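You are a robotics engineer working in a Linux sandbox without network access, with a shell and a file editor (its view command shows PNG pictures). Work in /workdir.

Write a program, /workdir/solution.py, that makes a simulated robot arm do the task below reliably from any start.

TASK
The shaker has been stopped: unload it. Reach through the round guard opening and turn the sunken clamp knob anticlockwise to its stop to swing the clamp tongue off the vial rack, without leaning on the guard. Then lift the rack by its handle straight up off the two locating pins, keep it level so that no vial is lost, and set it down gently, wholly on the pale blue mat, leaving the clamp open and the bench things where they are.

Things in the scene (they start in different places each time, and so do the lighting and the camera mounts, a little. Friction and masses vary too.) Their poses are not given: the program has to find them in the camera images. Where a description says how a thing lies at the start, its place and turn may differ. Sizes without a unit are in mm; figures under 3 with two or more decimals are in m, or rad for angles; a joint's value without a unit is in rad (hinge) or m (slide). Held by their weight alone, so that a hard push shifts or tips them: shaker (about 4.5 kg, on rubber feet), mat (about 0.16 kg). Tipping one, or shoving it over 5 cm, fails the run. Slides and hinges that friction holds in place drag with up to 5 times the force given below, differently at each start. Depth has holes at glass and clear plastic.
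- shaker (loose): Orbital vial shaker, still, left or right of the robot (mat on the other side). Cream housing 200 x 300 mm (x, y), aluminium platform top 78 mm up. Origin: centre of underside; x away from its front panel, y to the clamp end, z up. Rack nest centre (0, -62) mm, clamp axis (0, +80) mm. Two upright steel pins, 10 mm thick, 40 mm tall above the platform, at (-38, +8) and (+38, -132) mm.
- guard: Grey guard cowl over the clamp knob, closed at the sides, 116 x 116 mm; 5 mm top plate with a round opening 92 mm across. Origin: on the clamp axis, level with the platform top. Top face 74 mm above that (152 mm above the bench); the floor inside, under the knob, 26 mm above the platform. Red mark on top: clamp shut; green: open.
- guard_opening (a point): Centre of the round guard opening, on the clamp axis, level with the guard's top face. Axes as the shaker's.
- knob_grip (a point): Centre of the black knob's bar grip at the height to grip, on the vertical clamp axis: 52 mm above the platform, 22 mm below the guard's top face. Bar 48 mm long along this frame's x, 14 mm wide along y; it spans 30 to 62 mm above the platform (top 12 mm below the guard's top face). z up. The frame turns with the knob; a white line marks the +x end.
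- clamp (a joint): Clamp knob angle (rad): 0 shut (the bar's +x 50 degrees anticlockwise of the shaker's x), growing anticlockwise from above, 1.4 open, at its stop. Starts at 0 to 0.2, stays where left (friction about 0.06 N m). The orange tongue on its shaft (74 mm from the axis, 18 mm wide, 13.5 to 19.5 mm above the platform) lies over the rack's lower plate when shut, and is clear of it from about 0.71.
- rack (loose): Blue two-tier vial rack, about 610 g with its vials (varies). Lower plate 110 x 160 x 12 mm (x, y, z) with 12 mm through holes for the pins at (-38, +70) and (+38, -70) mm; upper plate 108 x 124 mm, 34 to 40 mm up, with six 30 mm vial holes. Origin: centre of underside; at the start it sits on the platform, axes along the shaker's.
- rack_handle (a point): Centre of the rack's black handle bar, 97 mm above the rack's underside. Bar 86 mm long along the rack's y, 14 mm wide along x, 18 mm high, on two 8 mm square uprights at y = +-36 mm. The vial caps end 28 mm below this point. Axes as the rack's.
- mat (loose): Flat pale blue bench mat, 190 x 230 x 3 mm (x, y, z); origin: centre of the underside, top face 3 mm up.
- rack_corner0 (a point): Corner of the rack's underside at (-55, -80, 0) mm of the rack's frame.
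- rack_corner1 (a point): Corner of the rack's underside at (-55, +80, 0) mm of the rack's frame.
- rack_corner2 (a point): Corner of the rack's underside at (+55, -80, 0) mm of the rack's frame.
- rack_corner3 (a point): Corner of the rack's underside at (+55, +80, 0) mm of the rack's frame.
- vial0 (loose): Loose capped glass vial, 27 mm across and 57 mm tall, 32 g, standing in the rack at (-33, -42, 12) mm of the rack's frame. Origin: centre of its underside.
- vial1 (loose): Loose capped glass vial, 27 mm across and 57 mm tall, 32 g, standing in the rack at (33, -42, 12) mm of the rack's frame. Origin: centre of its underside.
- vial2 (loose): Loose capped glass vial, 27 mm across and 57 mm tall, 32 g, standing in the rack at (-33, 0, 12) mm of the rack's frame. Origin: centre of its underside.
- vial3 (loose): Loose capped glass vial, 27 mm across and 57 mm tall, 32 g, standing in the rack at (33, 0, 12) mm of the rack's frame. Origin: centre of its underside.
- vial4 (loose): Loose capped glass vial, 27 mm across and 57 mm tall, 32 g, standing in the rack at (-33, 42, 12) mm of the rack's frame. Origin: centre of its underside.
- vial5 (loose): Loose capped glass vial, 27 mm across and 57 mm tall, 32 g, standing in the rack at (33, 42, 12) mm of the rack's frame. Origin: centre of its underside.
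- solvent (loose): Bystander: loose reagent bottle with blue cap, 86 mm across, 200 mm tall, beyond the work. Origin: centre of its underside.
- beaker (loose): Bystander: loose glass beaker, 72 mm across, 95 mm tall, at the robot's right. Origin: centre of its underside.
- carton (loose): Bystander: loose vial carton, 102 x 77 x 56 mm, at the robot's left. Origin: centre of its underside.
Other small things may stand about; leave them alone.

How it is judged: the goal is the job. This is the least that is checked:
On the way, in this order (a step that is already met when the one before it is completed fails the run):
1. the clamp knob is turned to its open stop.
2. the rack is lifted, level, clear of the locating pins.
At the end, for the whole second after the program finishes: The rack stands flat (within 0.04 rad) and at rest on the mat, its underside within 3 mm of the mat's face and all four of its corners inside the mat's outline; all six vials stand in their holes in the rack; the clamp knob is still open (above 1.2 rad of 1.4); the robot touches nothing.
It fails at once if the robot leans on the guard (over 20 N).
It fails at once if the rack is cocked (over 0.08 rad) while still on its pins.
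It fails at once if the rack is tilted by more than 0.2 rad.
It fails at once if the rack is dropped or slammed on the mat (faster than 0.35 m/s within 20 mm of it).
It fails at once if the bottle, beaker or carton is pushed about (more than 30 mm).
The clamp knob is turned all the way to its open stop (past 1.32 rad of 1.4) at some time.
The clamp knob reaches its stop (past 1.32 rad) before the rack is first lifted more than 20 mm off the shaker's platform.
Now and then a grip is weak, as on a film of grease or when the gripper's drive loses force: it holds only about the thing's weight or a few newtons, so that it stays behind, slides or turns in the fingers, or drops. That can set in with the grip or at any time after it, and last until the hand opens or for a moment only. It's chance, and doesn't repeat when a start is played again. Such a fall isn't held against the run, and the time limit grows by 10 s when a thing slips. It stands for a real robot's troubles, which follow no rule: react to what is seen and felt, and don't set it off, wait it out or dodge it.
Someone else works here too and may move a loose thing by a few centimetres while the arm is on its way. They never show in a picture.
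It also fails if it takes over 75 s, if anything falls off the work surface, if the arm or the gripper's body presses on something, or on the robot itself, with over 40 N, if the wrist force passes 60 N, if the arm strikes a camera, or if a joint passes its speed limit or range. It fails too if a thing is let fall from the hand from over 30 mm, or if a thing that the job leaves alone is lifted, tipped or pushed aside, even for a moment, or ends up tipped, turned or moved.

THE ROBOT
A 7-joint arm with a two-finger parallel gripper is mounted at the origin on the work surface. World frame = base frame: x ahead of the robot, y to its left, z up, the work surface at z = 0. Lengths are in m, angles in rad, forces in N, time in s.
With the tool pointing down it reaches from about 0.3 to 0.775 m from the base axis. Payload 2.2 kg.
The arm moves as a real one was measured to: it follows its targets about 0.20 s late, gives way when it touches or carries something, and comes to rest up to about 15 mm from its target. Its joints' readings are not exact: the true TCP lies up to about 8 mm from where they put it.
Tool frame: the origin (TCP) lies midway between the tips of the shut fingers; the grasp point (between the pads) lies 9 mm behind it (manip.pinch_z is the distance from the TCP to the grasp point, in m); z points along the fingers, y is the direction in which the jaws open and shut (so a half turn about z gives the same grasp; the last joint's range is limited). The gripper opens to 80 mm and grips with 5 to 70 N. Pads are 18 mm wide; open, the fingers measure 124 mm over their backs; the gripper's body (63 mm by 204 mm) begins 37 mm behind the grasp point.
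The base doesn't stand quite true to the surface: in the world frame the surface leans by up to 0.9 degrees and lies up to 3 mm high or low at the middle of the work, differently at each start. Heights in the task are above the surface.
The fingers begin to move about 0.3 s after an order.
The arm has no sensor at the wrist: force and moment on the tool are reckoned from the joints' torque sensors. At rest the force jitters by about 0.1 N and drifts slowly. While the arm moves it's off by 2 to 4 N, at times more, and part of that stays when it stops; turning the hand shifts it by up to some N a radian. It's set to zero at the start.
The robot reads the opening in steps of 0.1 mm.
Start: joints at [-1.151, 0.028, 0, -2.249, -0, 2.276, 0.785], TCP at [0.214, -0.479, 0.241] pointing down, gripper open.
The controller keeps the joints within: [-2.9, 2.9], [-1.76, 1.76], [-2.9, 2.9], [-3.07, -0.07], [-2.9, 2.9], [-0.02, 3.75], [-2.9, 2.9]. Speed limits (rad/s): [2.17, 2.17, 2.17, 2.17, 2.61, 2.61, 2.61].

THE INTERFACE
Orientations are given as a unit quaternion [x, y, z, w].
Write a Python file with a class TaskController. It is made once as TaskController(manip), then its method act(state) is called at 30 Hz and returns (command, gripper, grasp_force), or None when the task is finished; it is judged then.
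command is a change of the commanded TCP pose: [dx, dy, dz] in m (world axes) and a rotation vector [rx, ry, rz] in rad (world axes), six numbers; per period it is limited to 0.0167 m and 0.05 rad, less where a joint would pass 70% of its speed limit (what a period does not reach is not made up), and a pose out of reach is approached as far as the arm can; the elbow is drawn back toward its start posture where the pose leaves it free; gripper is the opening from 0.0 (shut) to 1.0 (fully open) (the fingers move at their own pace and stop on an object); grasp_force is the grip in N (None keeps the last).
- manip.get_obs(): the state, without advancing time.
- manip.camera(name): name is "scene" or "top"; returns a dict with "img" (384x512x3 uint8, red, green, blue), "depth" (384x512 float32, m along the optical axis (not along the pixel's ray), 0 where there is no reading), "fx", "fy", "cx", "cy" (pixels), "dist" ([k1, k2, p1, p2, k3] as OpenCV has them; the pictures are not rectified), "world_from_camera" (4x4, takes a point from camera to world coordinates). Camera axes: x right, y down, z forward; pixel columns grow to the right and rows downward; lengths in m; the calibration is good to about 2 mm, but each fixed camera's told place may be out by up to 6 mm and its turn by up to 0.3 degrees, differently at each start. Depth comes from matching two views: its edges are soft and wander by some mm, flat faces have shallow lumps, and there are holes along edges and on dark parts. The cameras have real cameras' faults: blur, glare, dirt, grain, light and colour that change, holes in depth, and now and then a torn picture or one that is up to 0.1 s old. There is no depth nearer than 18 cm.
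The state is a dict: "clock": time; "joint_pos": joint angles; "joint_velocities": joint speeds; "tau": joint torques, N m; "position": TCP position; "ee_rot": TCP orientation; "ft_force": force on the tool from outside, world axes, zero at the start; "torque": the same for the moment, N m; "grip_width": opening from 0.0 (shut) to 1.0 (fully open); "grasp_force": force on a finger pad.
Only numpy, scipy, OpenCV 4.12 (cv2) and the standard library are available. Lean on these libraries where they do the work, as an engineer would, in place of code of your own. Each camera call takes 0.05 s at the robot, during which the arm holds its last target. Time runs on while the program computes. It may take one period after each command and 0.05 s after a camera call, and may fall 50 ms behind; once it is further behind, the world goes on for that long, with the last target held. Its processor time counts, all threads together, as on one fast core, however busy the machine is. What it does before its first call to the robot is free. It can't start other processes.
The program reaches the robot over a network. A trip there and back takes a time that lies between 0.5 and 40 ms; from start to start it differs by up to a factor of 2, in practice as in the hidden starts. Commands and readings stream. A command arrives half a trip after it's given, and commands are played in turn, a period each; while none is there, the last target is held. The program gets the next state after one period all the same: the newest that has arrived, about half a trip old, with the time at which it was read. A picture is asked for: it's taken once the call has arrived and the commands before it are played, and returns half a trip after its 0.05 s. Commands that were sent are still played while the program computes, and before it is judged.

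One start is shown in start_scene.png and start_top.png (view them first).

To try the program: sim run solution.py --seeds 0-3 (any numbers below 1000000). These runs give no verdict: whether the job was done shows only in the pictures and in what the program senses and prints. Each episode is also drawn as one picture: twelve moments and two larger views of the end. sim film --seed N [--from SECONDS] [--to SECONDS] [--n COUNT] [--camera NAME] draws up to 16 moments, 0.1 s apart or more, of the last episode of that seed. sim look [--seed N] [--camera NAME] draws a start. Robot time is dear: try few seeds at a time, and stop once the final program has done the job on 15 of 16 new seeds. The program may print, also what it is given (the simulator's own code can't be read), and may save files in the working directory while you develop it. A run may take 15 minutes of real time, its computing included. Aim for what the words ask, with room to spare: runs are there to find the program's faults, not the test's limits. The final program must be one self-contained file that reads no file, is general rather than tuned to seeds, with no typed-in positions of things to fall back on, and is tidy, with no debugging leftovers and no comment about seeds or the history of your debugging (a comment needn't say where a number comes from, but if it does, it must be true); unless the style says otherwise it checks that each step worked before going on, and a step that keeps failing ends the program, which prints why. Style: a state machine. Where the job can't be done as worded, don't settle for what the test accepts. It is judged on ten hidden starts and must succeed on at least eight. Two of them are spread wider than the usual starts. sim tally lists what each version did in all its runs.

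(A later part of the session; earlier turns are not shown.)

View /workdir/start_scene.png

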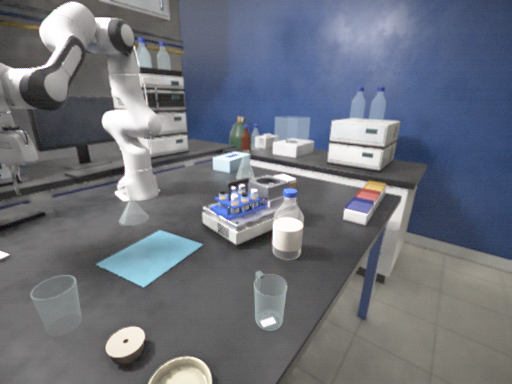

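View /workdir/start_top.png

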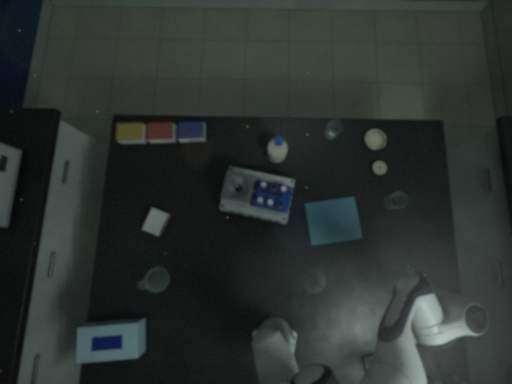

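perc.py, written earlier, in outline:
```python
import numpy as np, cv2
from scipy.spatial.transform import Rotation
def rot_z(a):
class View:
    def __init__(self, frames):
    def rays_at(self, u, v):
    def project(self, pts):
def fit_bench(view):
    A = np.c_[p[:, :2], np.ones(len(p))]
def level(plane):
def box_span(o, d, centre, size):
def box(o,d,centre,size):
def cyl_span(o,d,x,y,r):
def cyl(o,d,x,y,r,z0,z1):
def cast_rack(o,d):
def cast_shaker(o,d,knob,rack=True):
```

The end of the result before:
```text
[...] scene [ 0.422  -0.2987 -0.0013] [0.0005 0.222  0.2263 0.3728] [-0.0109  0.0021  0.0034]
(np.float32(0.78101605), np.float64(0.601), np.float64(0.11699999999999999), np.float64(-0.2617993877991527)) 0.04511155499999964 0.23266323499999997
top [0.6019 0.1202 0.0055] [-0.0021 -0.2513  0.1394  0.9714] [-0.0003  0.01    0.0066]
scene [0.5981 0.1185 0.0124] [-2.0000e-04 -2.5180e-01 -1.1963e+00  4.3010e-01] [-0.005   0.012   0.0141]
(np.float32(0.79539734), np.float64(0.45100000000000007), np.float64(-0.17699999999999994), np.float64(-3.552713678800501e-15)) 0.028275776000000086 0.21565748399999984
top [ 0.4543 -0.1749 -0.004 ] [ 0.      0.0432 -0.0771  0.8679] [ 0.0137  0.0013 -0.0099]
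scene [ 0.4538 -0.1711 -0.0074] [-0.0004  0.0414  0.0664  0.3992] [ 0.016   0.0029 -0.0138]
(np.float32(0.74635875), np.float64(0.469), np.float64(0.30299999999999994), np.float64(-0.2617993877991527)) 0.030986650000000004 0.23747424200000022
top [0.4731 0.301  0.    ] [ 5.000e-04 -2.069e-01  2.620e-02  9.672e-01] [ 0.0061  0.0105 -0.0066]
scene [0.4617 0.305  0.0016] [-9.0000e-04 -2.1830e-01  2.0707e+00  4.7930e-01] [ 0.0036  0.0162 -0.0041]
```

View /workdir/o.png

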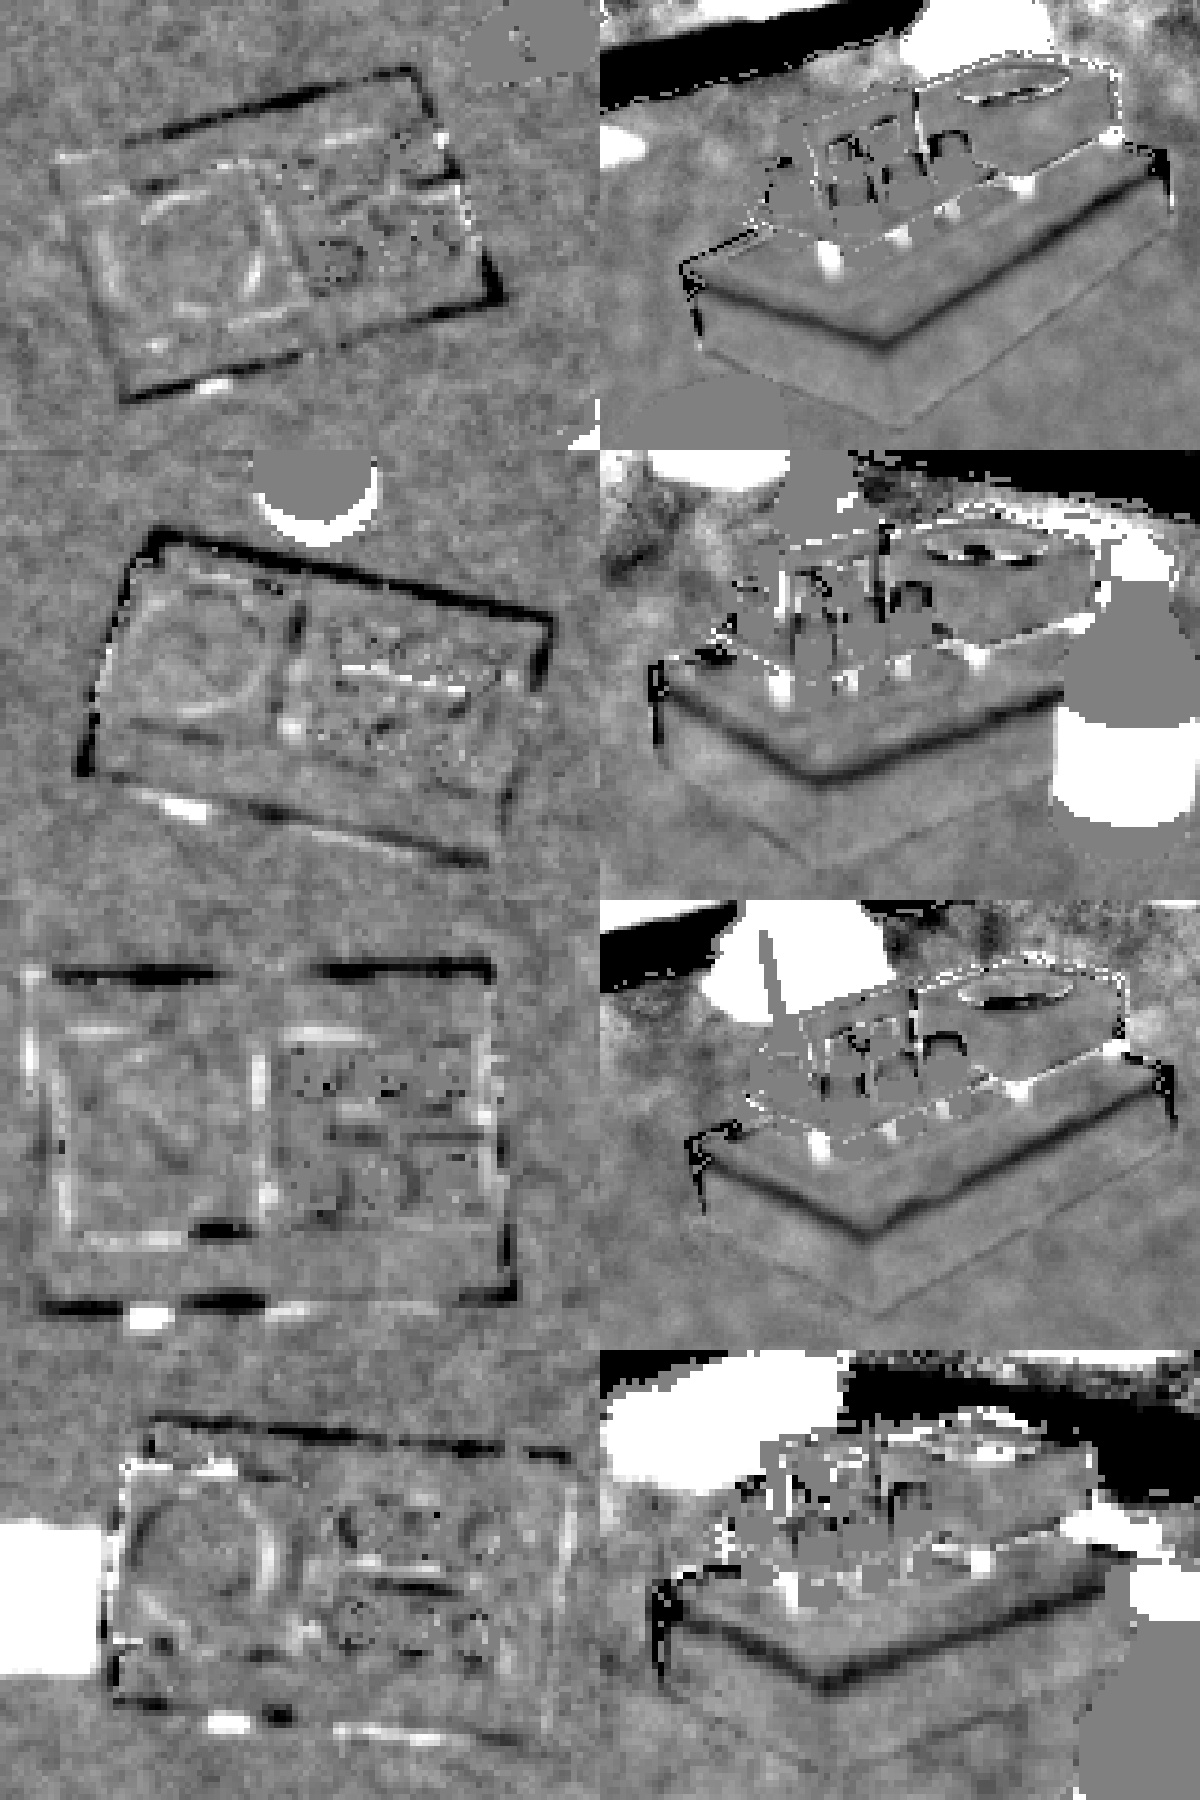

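```bash
cd /workdir; (cat perc.py; cat <<'E'
import pickle,time
DOWN=Rotation.from_euler('x',np.pi)
class TaskController:
    def __init__(s,m):
        s.m=m; s.g=s.run(); s.log=[]; s.shots=[]; s.grip=1.
    def act(s,st):
        s.st=st
        try: c=next(s.g)
        except StopIteration:
            pickle.dump((s.log,s.shots),open(f'/workdir/data/h{s.tag}.pkl','wb')); return None
        s.log.append((st,s.p.copy(),s.yaw))
        return c,s.grip,20.
    def shot(s,n=4):
        fr={k:[s.m.camera(k) for i in range(n)] for k in('top','scene')}
        s.shots.append((fr,s.m.get_obs())); return fr
    def move(s,p,yaw,T):
        p0,y0=s.p.copy(),s.yaw;n=int(T*30)
        for i in range(1,n+1):
            u=i/n;u=u*u*(3-2*u)
            q=p0+(p-p0)*u;y=y0+(yaw-y0)*u
            c=np.r_[q-s.p,0,0,y-s.yaw];s.p=q;s.yaw=y
            yield c
    def wait(s,T):
        for i in range(int(T*30)): yield np.zeros(6)
    def run(s):
        s.p=s.st['position'].copy();R=Rotation.from_quat(s.st['ee_rot']).as_matrix();s.yaw=np.arctan2(R[1,0],R[0,0])
        fr=s.shot();V=View(fr['top']);pl=fit_bench(V);c=coarse_shaker(V,pl);s.tag='%d_%d'%(c[1]*1000,c[2]*1000)
        k=np.array([c[1],c[2],0])+rot_z(c[3])@[0,.08,.225]
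        s.grip=.45
        yield from s.move(s.p+[0,0,.08],s.yaw,.7)
        yield from s.move(k+[0,0,.08],c[3]+.97,3)
        yield from s.move(k,s.yaw,1); yield from s.wait(1); s.shot()
        for i in range(5):
            yield from s.move(k,s.yaw+(np.pi/6 if i else -np.pi/3),1.2); yield from s.wait(.7); s.shot()
        for ax in range(3):
            e=np.eye(3)[ax]*.02
            yield from s.move(k+e,s.yaw,1.5);yield from s.wait(.7)
            yield from s.move(k,s.yaw,1.5);yield from s.wait(.7)
E
) > exp1.py; sim run exp1.py --seeds 0-1; ls data pics
```

```text
seed 0: stopped at 32.47 s: the program stopped with an error, or used up its computing time (32.47 s, 0.21 s of it while the program computed)
  peaks (forces smoothed over 0.04 s; joint_speed as a share of its limit): {'wrist_N': 1.13, 'joint_speed': 0.46}
  printed:
    Traceback (most recent call last):
      File "/workdir/exp1.py", line 111, in act
        try: c=next(s.g)
               ~~~~^^^^^
    StopIteration
    
    During handling of the above exception, another exception occurred:
    
    Traceback (most recent call last):
      File "/workdir/exp1.py", line 113, in act
        pickle.dump((s.log,s.shots),open(f'/workdir/data/h{s.tag}.pkl','wb')); return None
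        ~~~~~~~~~~~^^^^^^^^^^^^^^^^^^^^^^^^^^^^^^^^^^^^^^^^^^^^^^^^^^^^^^^^^^
    OSError: [Errno 27] File too large
seed 1: stopped at 32.30 s: the program stopped with an error, or used up its computing time (32.3 s, 0.17 s of it while the program computed)
  peaks (forces smoothed over 0.04 s; joint_speed as a share of its limit): {'wrist_N': 1.08, 'joint_speed': 0.48}
  printed:
    Traceback (most recent call last):
      File "/workdir/exp1.py", line 111, in act
        try: c=next(s.g)
               ~~~~^^^^^
    StopIteration
    
    During handling of the above exception, another exception occurred:
    
    Traceback (most recent call last):
      File "/workdir/exp1.py", line 113, in act
        pickle.dump((s.log,s.shots),open(f'/workdir/data/h{s.tag}.pkl','wb')); return None
        ~~~~~~~~~~~^^^^^^^^^^^^^^^^^^^^^^^^^^^^^^^^^^^^^^^^^^^^^^^^^^^^^^^^^^
    OSError: [Errno 27] File too large
seed 0 drawn, picture: /workdir/pics/film_6_0.png
seed 1 drawn, picture: /workdir/pics/film_6_1.png
2 run
data:
g1799223276.50.pkl
g1799223276.99.pkl
g1799223277.02.pkl
g1799223277.03.pkl
h427_-291.pkl
h601_117.pkl

pics:
film_6_0.png
film_6_1.png
```

```bash
cd /workdir; ls -la data; cat > salv.py <<'E'
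import pickle,glob
for f in glob.glob('data/h*.pkl'):
    u=pickle._Unpickler(open(f,'rb'))
    try:u.load()
    except Exception as e: print(type(e))
    vals=list(u.memo.values())
    log=vals[0]
    shots=[v for v in vals if isinstance(v,tuple) and len(v)==2 and isinstance(v[0],dict) and 'top' in v[0]]
    print(len(log),len(shots))
    pickle.dump((log,shots),open(f.replace('/h','/s'),'wb'))
E
python3 salv.py
```

View /workdir/pics/film_6_0.png

```text
total 195624
drwxr-xr-x 2 agent agent     4096 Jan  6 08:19 .
drwxr-xr-x 4 agent agent     4096 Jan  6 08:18 ..
-rw-r--r-- 1 agent agent 16520518 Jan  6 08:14 g1799223276.50.pkl
-rw-r--r-- 1 agent agent 16520518 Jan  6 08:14 g1799223276.99.pkl
-rw-r--r-- 1 agent agent 16520518 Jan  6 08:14 g1799223277.02.pkl
-rw-r--r-- 1 agent agent 16520518 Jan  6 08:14 g1799223277.03.pkl
-rw-r--r-- 1 agent agent 67108864 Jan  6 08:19 h427_-291.pkl
-rw-r--r-- 1 agent agent 67108864 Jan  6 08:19 h601_117.pkl
<class 'EOFError'>
852 6
<class 'EOFError'>
852 6
```

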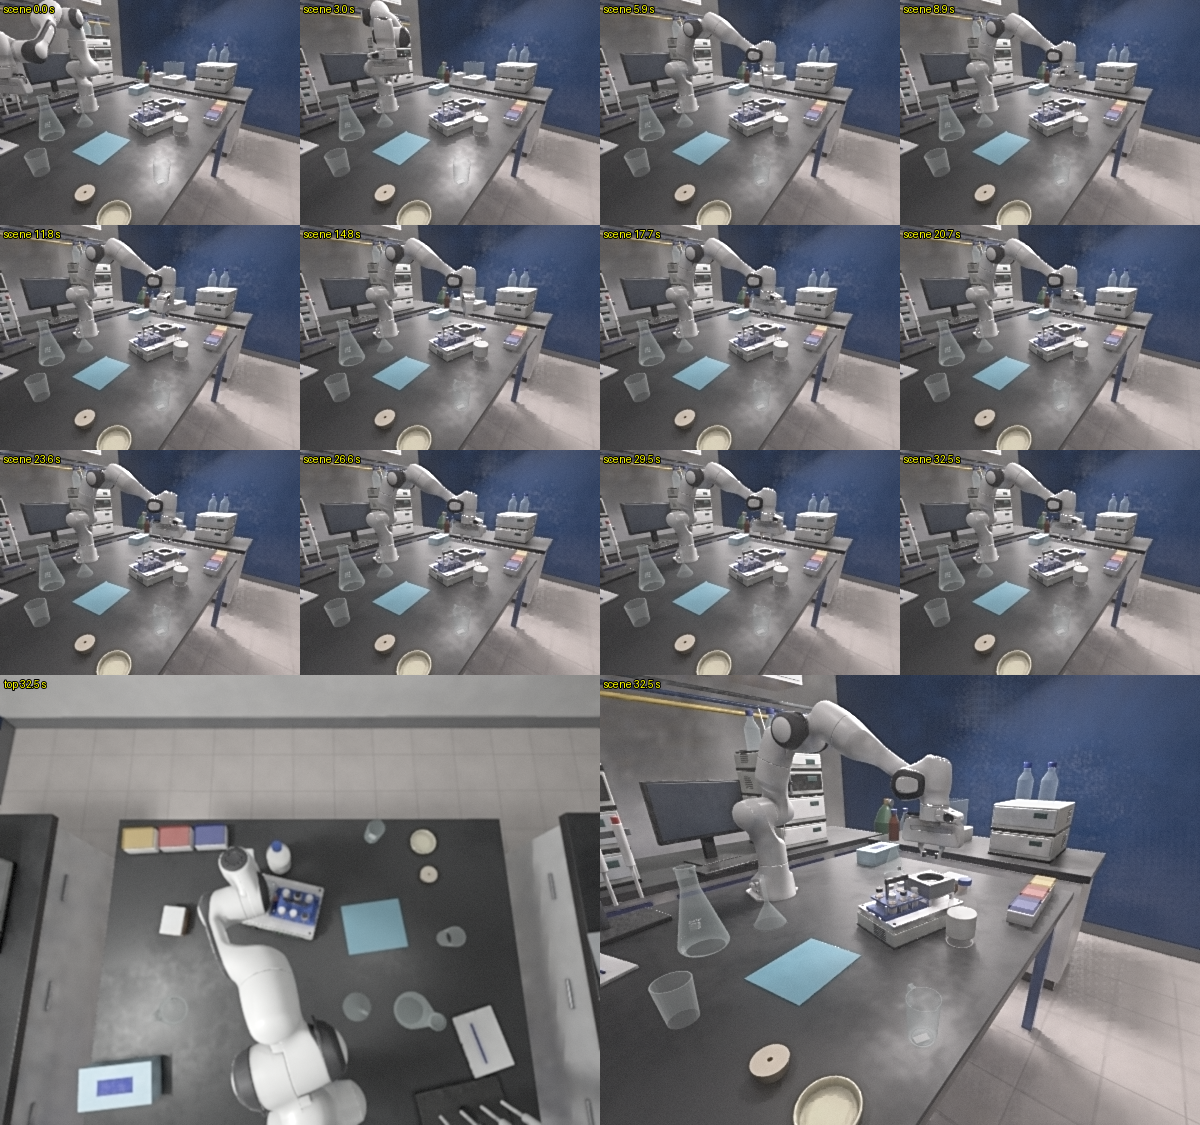

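```bash
cd /workdir; python3 -c "import matplotlib; print(matplotlib.__version__)"; cat > t2.py <<'E'
from perc import *
import pickle,glob
rows=[]
for f in sorted(glob.glob('data/s*.pkl')):
    log,shots=pickle.load(open(f,'rb'))
    for n in('scene','top'):
        r1=[];r2=[]
        for fr,st in shots[1:]:
            V=View(fr[n]);u,v=V.project(st['position']+[0,0,.06])[0].astype(int);r=55
            im=np.clip(V.img*(120/V.img.mean()),0,255).astype(np.uint8)[v-r:v+r,u-r:u+r,::-1]
            dz=((st['position']+[0,0,.06]-V.origin)@V.R)[2]
            d=V.depth[v-r:v+r,u-r:u+r];z=cv2.applyColorMap(np.clip(128+(d-dz)*800,0,255).astype(np.uint8),cv2.COLORMAP_TURBO);z[d==0]=0
            r1.append(cv2.resize(im,(330,330),interpolation=0));r2.append(cv2.resize(z,(330,330),interpolation=0))
        rows+=[np.hstack(r1),np.hstack(r2)] if n=='scene' else [np.hstack(r2)]
    np.set_printoptions(linewidth=200,precision=1,suppress=True)
    if '601' in f:
      for st,p,y in log[::9]:
        R=Rotation.from_quat(st['ee_rot']);e=(R*(Rotation.from_euler('z',y)*Rotation.from_euler('x',np.pi)).inv()).as_rotvec()
        print('%.2f'%st['clock'],p*1000,(st['position']-p)*1000,e*1000,st['ft_force'],st['torque']*100,'%.3f'%st['grip_width'])
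cv2.imwrite('o.png',np.vstack(rows))
E
python3 t2.py
```

View /workdir/o.png

```text
0.00 [ 213.9 -479.3  240.9] [ 0.   0.  -0.5] [ 1.6  0.7 -0. ] [0. 0. 0.] [-0.2 -0.1 -0.3] 1.000
1.05 [ 213.9 -479.3  277.5] [  0.2  -0.4 -36.2] [ 0.5  0.2 -0. ] [ 0.1  0.1 -1. ] [ 1.4 -1.   0.3] 1.000
1.35 [ 213.9 -479.3  318.3] [  1.3  -2.9 -40.7] [-0.8 -0.3  0. ] [-0.6 -0.7 -0.4] [-12.   11.6  -2.6] 0.702
1.65 [ 221.  -467.7  320.1] [ -6.2 -13.2  -4. ] [ -9.6  -4.4 -31.8] [ 0.5  0.9 -0.9] [15.2 -0.3  4.1] 0.454
1.95 [ 248.  -423.   319.1] [-19.8 -45.4  -3.9] [  -1.2    1.  -115.4] [ 0.   0.5 -1.7] [12.3  8.9  5.4] 0.450
2.25 [ 290.8 -352.3  317.4] [-27.2 -67.5  -4.1] [   2.7   13.7 -170.2] [-3.9 -0.1 -0.9] [-0.2 71.5  8.8] 0.450
2.55 [ 344.6 -263.5  315.4] [-32.5 -77.9  -1.9] [   1.1   18.2 -206.9] [-3.7 -0.9 -0.6] [-14.5  62.9   7.4] 0.450
2.85 [ 404.2 -165.   313.2] [-37.5 -79.8  -0.6] [  -3.1   17.9 -227.4] [-6.2 -2.5 -0.7] [-39.2 109.2  16.9] 0.450
3.15 [465.  -64.6 310.9] [-47.7 -75.8  -0.2] [ -13.5   17.4 -232. ] [-7.5 -3.4 -2. ] [-61.7 132.7  26.3] 0.450
3.45 [522.   29.5 308.8] [-55.2 -68.2   3.3] [ -14.9    0.2 -222.9] [-10.9  -3.3   0.4] [-53.8 185.3  46.4] 0.450
3.75 [570.2 109.3 306.9] [-51.6 -58.5   4.5] [  -6.4   -9.1 -193.3] [-10.7  -4.4  -2.7] [-87.4 187.7  53.3] 0.450
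4.05 [604.9 166.5 305.6] [-38.8 -42.    2.2] [   1.9  -20.  -142.3] [-10.9  -5.1  -1. ] [-90.6 192.3  59.6] 0.450
4.35 [621.1 193.3 305. ] [-22.5 -16.9  -0.1] [ 10.  -13.2 -73.9] [-10.8  -8.3  -3.3] [-158.   184.3   69. ] 0.450
4.65 [621.7 194.3 294. ] [-6.7  0.9  7.5] [ 14.   -6.5 -22.9] [-11.2  -8.7  -0.6] [-152.9  194.5   73.8] 0.450
4.95 [621.7 194.3 261. ] [-4.5 -1.4 27.1] [  1.9   7.6 -17.4] [-10.9  -8.   -0.6] [-137.3  184.4   66.8] 0.450
5.25 [621.7 194.3 230.9] [-1.9 -0.6 23.7] [  0.4  14.  -16.5] [-11.2  -9.6   0.5] [-152.6  191.4   73.7] 0.450
5.55 [621.7 194.3 225. ] [-1.4 -0.8  1.6] [ -3.4  15.9 -15.1] [-10.1  -8.5  -0.4] [-140.8  171.3   66.5] 0.450
5.85 [621.7 194.3 225. ] [-0.4 -1.6 -2. ] [-12.6  11.2 -11.6] [-10.4  -8.3  -0.3] [-138.4  177.7   64.7] 0.450
6.15 [621.7 194.3 225. ] [-0.1 -1.6 -3.3] [-15.1  10.5 -10.5] [-10.2  -8.2  -0.5] [-137.5  173.5   63.3] 0.450
6.45 [621.7 194.3 225. ] [-0.  -1.6 -4.3] [-15.2  11.   -8.1] [-10.   -8.2  -0.4] [-138.1  169.6   62.7] 0.450
7.31 [621.7 194.3 225. ] [ 0.3 -2.2 -5.3] [-11.1  13.6 171.5] [-9.8 -8.1 -0.9] [-137.1  165.7   64.6] 0.450
7.61 [621.7 194.3 225. ] [ 0.7 -3.2 -6.4] [ -8.   15.8 315.1] [-8.7 -5.4 -0.9] [-90.1 147.7  48. ] 0.450
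7.91 [621.7 194.3 225. ] [ 0.4 -2.5 -6.3] [ -9.6  16.  298.4] [-7.3 -2.5 -0.3] [-40.7 122.   31.5] 0.450
8.21 [621.7 194.3 225. ] [ 0.3 -2.4 -6.2] [-12.4  14.8 122.4] [-7.3 -1.3  0.4] [-17.2 120.7  23.9] 0.450
8.51 [621.7 194.3 225. ] [ 0.3 -2.4 -6.1] [-13.7  14.   27.5] [-7.1 -1.1  0.7] [-11.8 118.9  24.1] 0.450
8.81 [621.7 194.3 225. ] [ 0.4 -2.6 -6.1] [-13.8  13.9  19.5] [-7.3 -1.2  0.6] [-12.2 122.   24.1] 0.450
9.66 [621.7 194.3 225. ] [ 0.4 -2.6 -6.1] [-14.1  13.5 -33. ] [-7.3 -1.4  0.6] [-14.2 122.7  24.4] 0.450
9.96 [621.7 194.3 225. ] [ 0.3 -2.4 -6.1] [ -14.8   12.7 -145.9] [-7.8 -2.8  1.6] [-35.4 128.9  23.9] 0.450
10.26 [621.7 194.3 225. ] [-0.6  0.7 -6.1] [ -11.2   14.  -167.1] [-8.  -3.4  0.3] [-53.9 133.3  29.6] 0.450
10.56 [621.7 194.3 225. ] [-0.7  1.  -6. ] [  -3.6   16.8 -107.5] [-9.  -3.4  0. ] [-54.  153.3  42.6] 0.450
10.86 [621.7 194.3 225. ] [-0.7  1.  -6. ] [ -0.5  17.7 -29. ] [-9.2 -4.   1. ] [-59.  156.6  45.3] 0.450
11.16 [621.7 194.3 225. ] [-0.7  1.  -6. ] [ -0.5  17.7 -19.3] [-9.4 -4.1  0.4] [-65.5 157.3  44.8] 0.450
12.01 [621.7 194.3 225. ] [-0.7  1.  -6. ] [ -0.6  17.7 -35.6] [-9.4 -4.2  0.3] [-65.7 158.9  45.4] 0.450
12.31 [621.7 194.3 225. ] [-0.7  1.  -6. ] [  -1.4   17.7 -130. ] [-10.   -3.8   0.1] [-59.1 169.4  48.4] 0.450
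12.61 [621.7 194.3 225. ] [-1.   1.8 -5.9] [  -0.3   18.2 -174. ] [-9.1 -4.8 -0. ] [-81.4 153.9  48.7] 0.450
12.91 [621.7 194.3 225. ] [-0.9  1.6 -5.7] [   1.    18.1 -138.8] [-9.2 -6.9 -0. ] [-113.8  155.8   56.7] 0.450
13.21 [621.7 194.3 225. ] [-0.8  1.5 -5.6] [  2.6  18.1 -43.5] [-8.9 -8.4  0.1] [-140.1  151.    62.7] 0.450
13.51 [621.7 194.3 225. ] [-0.8  1.5 -5.6] [  2.8  18.  -20.9] [-10.1  -8.7   0.1] [-144.8  171.2   68.3] 0.450
13.81 [621.7 194.3 225. ] [-0.8  1.5 -5.6] [  2.8  18.  -19.4] [-10.   -8.8  -0. ] [-147.6  167.7   67.7] 0.450
14.66 [621.7 194.3 225. ] [-0.8  1.5 -5.6] [  2.1  18.1 -99.9] [-10.   -8.9  -0.5] [-151.3  167.    67.3] 0.450
14.96 [621.7 194.3 225. ] [-0.8  1.5 -5.6] [   1.5   18.2 -167.5] [-9.6 -9.6 -0.6] [-163.6  160.4   69.2] 0.450
15.26 [621.7 194.3 225. ] [-0.9  1.8 -5.5] [   1.3   18.  -159.4] [-10.1 -11.8   0. ] [-198.   171.2   83.3] 0.450
15.56 [621.7 194.3 225. ] [-0.8  1.7 -5.3] [  2.7  17.7 -71.6] [ -9.7 -13.6  -1.1] [-230.6  158.    91.3] 0.450
15.86 [621.7 194.3 225. ] [-0.7  1.6 -5.3] [  3.3  17.7 -23.5] [ -8.4 -12.7  -1.3] [-218.2  136.9   82.6] 0.450
16.16 [621.7 194.3 225. ] [-0.7  1.6 -5.3] [  3.3  17.7 -18.4] [ -8.4 -12.3  -1.3] [-212.8  135.6   81.3] 0.450
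17.02 [621.7 194.3 225. ] [-0.7  1.6 -5.3] [  2.9  17.7 -65.7] [ -8.4 -12.4  -1.1] [-214.6  138.3   81.4] 0.450
17.32 [621.7 194.3 225. ] [-0.7  1.5 -5.3] [   2.1   17.9 -151.9] [ -8.4 -13.1  -1.3] [-224.6  135.4   84.9] 0.450
17.62 [621.7 194.3 225. ] [-0.7  1.5 -5.3] [   1.9   17.9 -170.8] [ -8.5 -15.6  -3.4] [-271.7  127.4   97.8] 0.450
17.92 [621.7 194.3 225. ] [-0.8  1.9 -5.2] [   2.8   17.7 -109. ] [ -7.1 -14.1  -2.5] [-242.1  107.2   85.1] 0.450
18.22 [621.7 194.3 225. ] [-0.8  1.8 -5.2] [  3.8  17.6 -29.5] [ -5.6 -14.7  -1.5] [-250.1   86.5   84.7] 0.450
18.52 [621.7 194.3 225. ] [-0.8  1.8 -5.2] [  3.8  17.6 -19.1] [ -5.3 -15.2  -1.2] [-258.6   82.9   87. ] 0.450
19.37 [622.2 194.3 225. ] [-1.1  1.4 -5.2] [  3.7  17.5 -16.9] [ -5.2 -15.3  -1.4] [-259.9   79.1   86.6] 0.450
19.67 [625.7 194.3 225. ] [-4.3  0.3 -5.2] [  2.5  17.  -16.6] [ -4.9 -14.4  -0.8] [-244.5   77.5   82. ] 0.450
19.97 [631.4 194.3 225. ] [-8.4 -1.  -4. ] [  0.2  13.2 -15.8] [ -5.4 -14.3  -0.6] [-242.2   87.7   79.8] 0.450
20.27 [637.1 194.3 225. ] [-10.2  -2.   -0.5] [ -0.3   4.3 -15.1] [ -5.5 -14.1  -1.2] [-241.3   89.4   77. ] 0.450
20.57 [641.  194.3 225. ] [-8.4 -2.2 -0.6] [ -0.6  -1.8 -14.5] [ -4.8 -14.8  -1. ] [-252.8   78.9   78.8] 0.450
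20.87 [641.7 194.3 225. ] [-4.8 -2.1 -1.4] [ -1.2  -5.7 -13.8] [ -4.9 -14.7  -0.5] [-250.7   83.3   77.9] 0.450
21.17 [641.7 194.3 225. ] [-3.7 -2.  -1.5] [ -2.6  -7.1 -13.2] [ -5.2 -14.5  -0.6] [-248.1   88.8   76.9] 0.450
21.47 [641.7 194.3 225. ] [-3.6 -2.2 -1.5] [ -4.2  -7.8 -12.6] [ -5.3 -14.3  -0.6] [-242.9   91.    74.5] 0.450
21.77 [639.2 194.3 225. ] [-1.  -2.3 -1.5] [ -5.6  -8.2 -12.2] [ -5.  -14.1  -0.7] [-240.2   85.6   73.6] 0.450
22.07 [634.  194.3 225. ] [ 3.9 -1.5 -1.5] [ -6.7  -8.5 -10.8] [ -4.9 -14.3  -0.4] [-242.6   86.1   74.6] 0.450
22.37 [628.1 194.3 225. ] [ 8.8 -0.2 -2.2] [-7.9 -7.3 -8.3] [ -4.6 -13.9  -0.3] [-238.1   80.2   72.7] 0.450
22.67 [623.4 194.3 225. ] [10.1  0.4 -5.6] [-10.9  -0.   -5.7] [ -4.  -14.5  -0.7] [-245.5   66.9   77.7] 0.450
22.97 [621.7 194.3 225. ] [ 7.5  0.4 -5.4] [-12.4   4.   -4.5] [ -3.7 -14.2  -0.8] [-239.5   59.1   75.4] 0.450
23.27 [621.7 194.3 225. ] [ 5.6  0.  -4.7] [-13.    5.2  -4.7] [ -4.1 -14.4  -0.8] [-242.3   65.7   77.3] 0.450
23.57 [621.7 194.3 225. ] [ 5.4 -0.1 -4.9] [-13.2   5.6  -5.3] [ -4.  -14.3  -0.8] [-241.3   65.3   77. ] 0.450
23.87 [621.7 195.6 225. ] [ 5.3 -1.4 -4.9] [-13.3   5.6  -5.6] [ -4.1 -14.5  -0.7] [-244.8   66.3   77.2] 0.450
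24.17 [621.7 200.1 225. ] [ 4.8 -4.1 -4.9] [-12.8   5.8  -3.4] [ -3.8 -15.   -1.1] [-253.3   60.1   80.5] 0.450
24.47 [621.7 205.9 225. ] [ 3.4 -5.5 -4.9] [-12.   6.   3.] [ -4.3 -16.3  -0.5] [-274.1   72.6   87.8] 0.450
24.77 [621.7 211.3 225. ] [ 1.7 -5.7 -4.9] [-11.2   6.2  10.4] [ -5.7 -14.9  -0.3] [-251.6   95.8   80.7] 0.450
25.07 [621.7 214.2 225. ] [ 0.3 -4.3 -4.9] [-10.4   6.5  16.4] [ -5.4 -15.3  -0.6] [-259.8   89.5   82.8] 0.450
25.37 [621.7 214.3 225. ] [-0.3 -2.7 -4.9] [-10.2   6.6  18.6] [ -5.5 -15.2  -1. ] [-255.9   87.9   81.3] 0.450
25.67 [621.7 214.3 225. ] [-0.3 -2.9 -4.9] [-10.3   6.6  17.8] [ -5.5 -15.2  -0.8] [-256.1   90.1   82.3] 0.450
25.97 [621.7 213.8 225. ] [-0.3 -2.5 -4.9] [-10.3   6.6  17.5] [ -5.6 -15.2  -0.6] [-256.2   91.5   81.8] 0.450
26.27 [621.7 210.2 225. ] [-0.   0.4 -5. ] [-10.7   6.4  16.1] [ -5.8 -15.1  -0.9] [-254.2   94.2   81.6] 0.450
26.57 [621.7 204.6 225. ] [ 1.1  2.7 -5. ] [-12.6   5.9  11. ] [ -6.6 -14.9  -0.9] [-251.5  108.7   80.3] 0.450
26.87 [621.7 198.9 225. ] [ 2.5  4.2 -5. ] [-15.2   5.1   4.4] [ -6.9 -15.5  -1.2] [-262.3  109.4   83.1] 0.450
27.17 [621.7 195.  225. ] [ 3.8  4.1 -5. ] [-17.6   4.4  -1.7] [ -6.1 -14.7  -1.4] [-246.9   96.    78.4] 0.450
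27.47 [621.7 194.3 225. ] [ 4.6  2.1 -4.9] [-18.3   4.1  -5.8] [ -5.6 -14.5  -1.4] [-244.6   89.4   77.9] 0.450
27.77 [621.7 194.3 225. ] [ 4.7  1.8 -4.9] [-18.3   4.   -6.3] [ -5.7 -14.4  -1.4] [-241.6   90.4   76.6] 0.450
28.07 [621.7 194.3 225. ] [ 4.7  1.8 -4.9] [-18.3   4.   -6.3] [ -5.7 -14.4  -1.4] [-242.1   90.9   77.2] 0.450
28.37 [621.7 194.3 227.5] [ 4.8  1.8 -7.2] [-18.2   3.7  -6.3] [ -5.7 -14.4  -1.4] [-242.2   90.7   76.7] 0.450
28.67 [621.7 194.3 232.7] [ 5.2  2.  -9.6] [-17.   -0.2  -6.3] [ -4.7 -14.5  -1.9] [-243.7   71.8   76.6] 0.450
28.97 [621.7 194.3 238.6] [  6.    2.2 -10.4] [-14.6  -7.7  -6.4] [ -5.3 -14.3  -1.6] [-244.3   86.4   74.3] 0.450
29.27 [621.7 194.3 243.3] [ 6.2  2.2 -9.8] [-13.1 -12.8  -6.5] [ -5.1 -15.1  -2. ] [-255.2   81.    76.6] 0.450
29.57 [621.7 194.3 245. ] [ 5.4  2.  -7.3] [-13.  -13.2  -6.6] [ -5.4 -14.8  -2. ] [-251.4   86.2   75.1] 0.450
29.87 [621.7 194.3 245. ] [ 5.2  1.9 -6.2] [-13.1 -13.1  -6.6] [ -5.1 -14.7  -2.5] [-250.    79.4   74.3] 0.450
30.17 [621.7 194.3 245. ] [ 5.2  1.9 -6.2] [-13.1 -13.   -6.6] [ -5.  -14.7  -2.5] [-248.6   78.3   74.4] 0.450
30.47 [621.7 194.3 243.7] [ 5.2  1.9 -4.9] [-13.1 -13.   -6.6] [ -5.1 -14.6  -2.5] [-250.2   78.4   74.7] 0.450
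30.77 [621.7 194.3 239.2] [ 5.2  1.9 -0.5] [-13.1 -13.   -6.6] [ -5.1 -14.7  -2.3] [-249.6   79.1   74.8] 0.450
31.07 [621.7 194.3 233.3] [3.4 1.3 3. ] [-14.7  -8.   -6.6] [ -4.9 -15.2  -1.3] [-257.4   80.3   78.7] 0.450
31.37 [621.7 194.3 228. ] [0.5 0.4 4.5] [-17.3   0.1  -6.5] [ -4.2 -15.1  -0.8] [-254.    69.6   79.4] 0.450
31.67 [621.7 194.3 225.1] [-1.2 -0.1  3.5] [-19.4   6.4  -6.4] [ -4.6 -15.   -0.1] [-251.3   78.3   80.5] 0.450
31.97 [621.7 194.3 225. ] [-1.3 -0.1  1.2] [-19.6   7.4  -6.3] [ -4.5 -15.1  -0. ] [-253.9   77.2   81.1] 0.450
32.27 [621.7 194.3 225. ] [-1.3 -0.1  1.2] [-19.6   7.3  -6.3] [ -4.6 -15.1   0.1] [-252.7   77.9   80.8] 0.450
Traceback (most recent call last):
  File "<string>", line 1, in <module>
    import matplotlib; print(matplotlib.__version__)
    ^^^^^^^^^^^^^^^^^
ModuleNotFoundError: No module named 'matplotlib'
```

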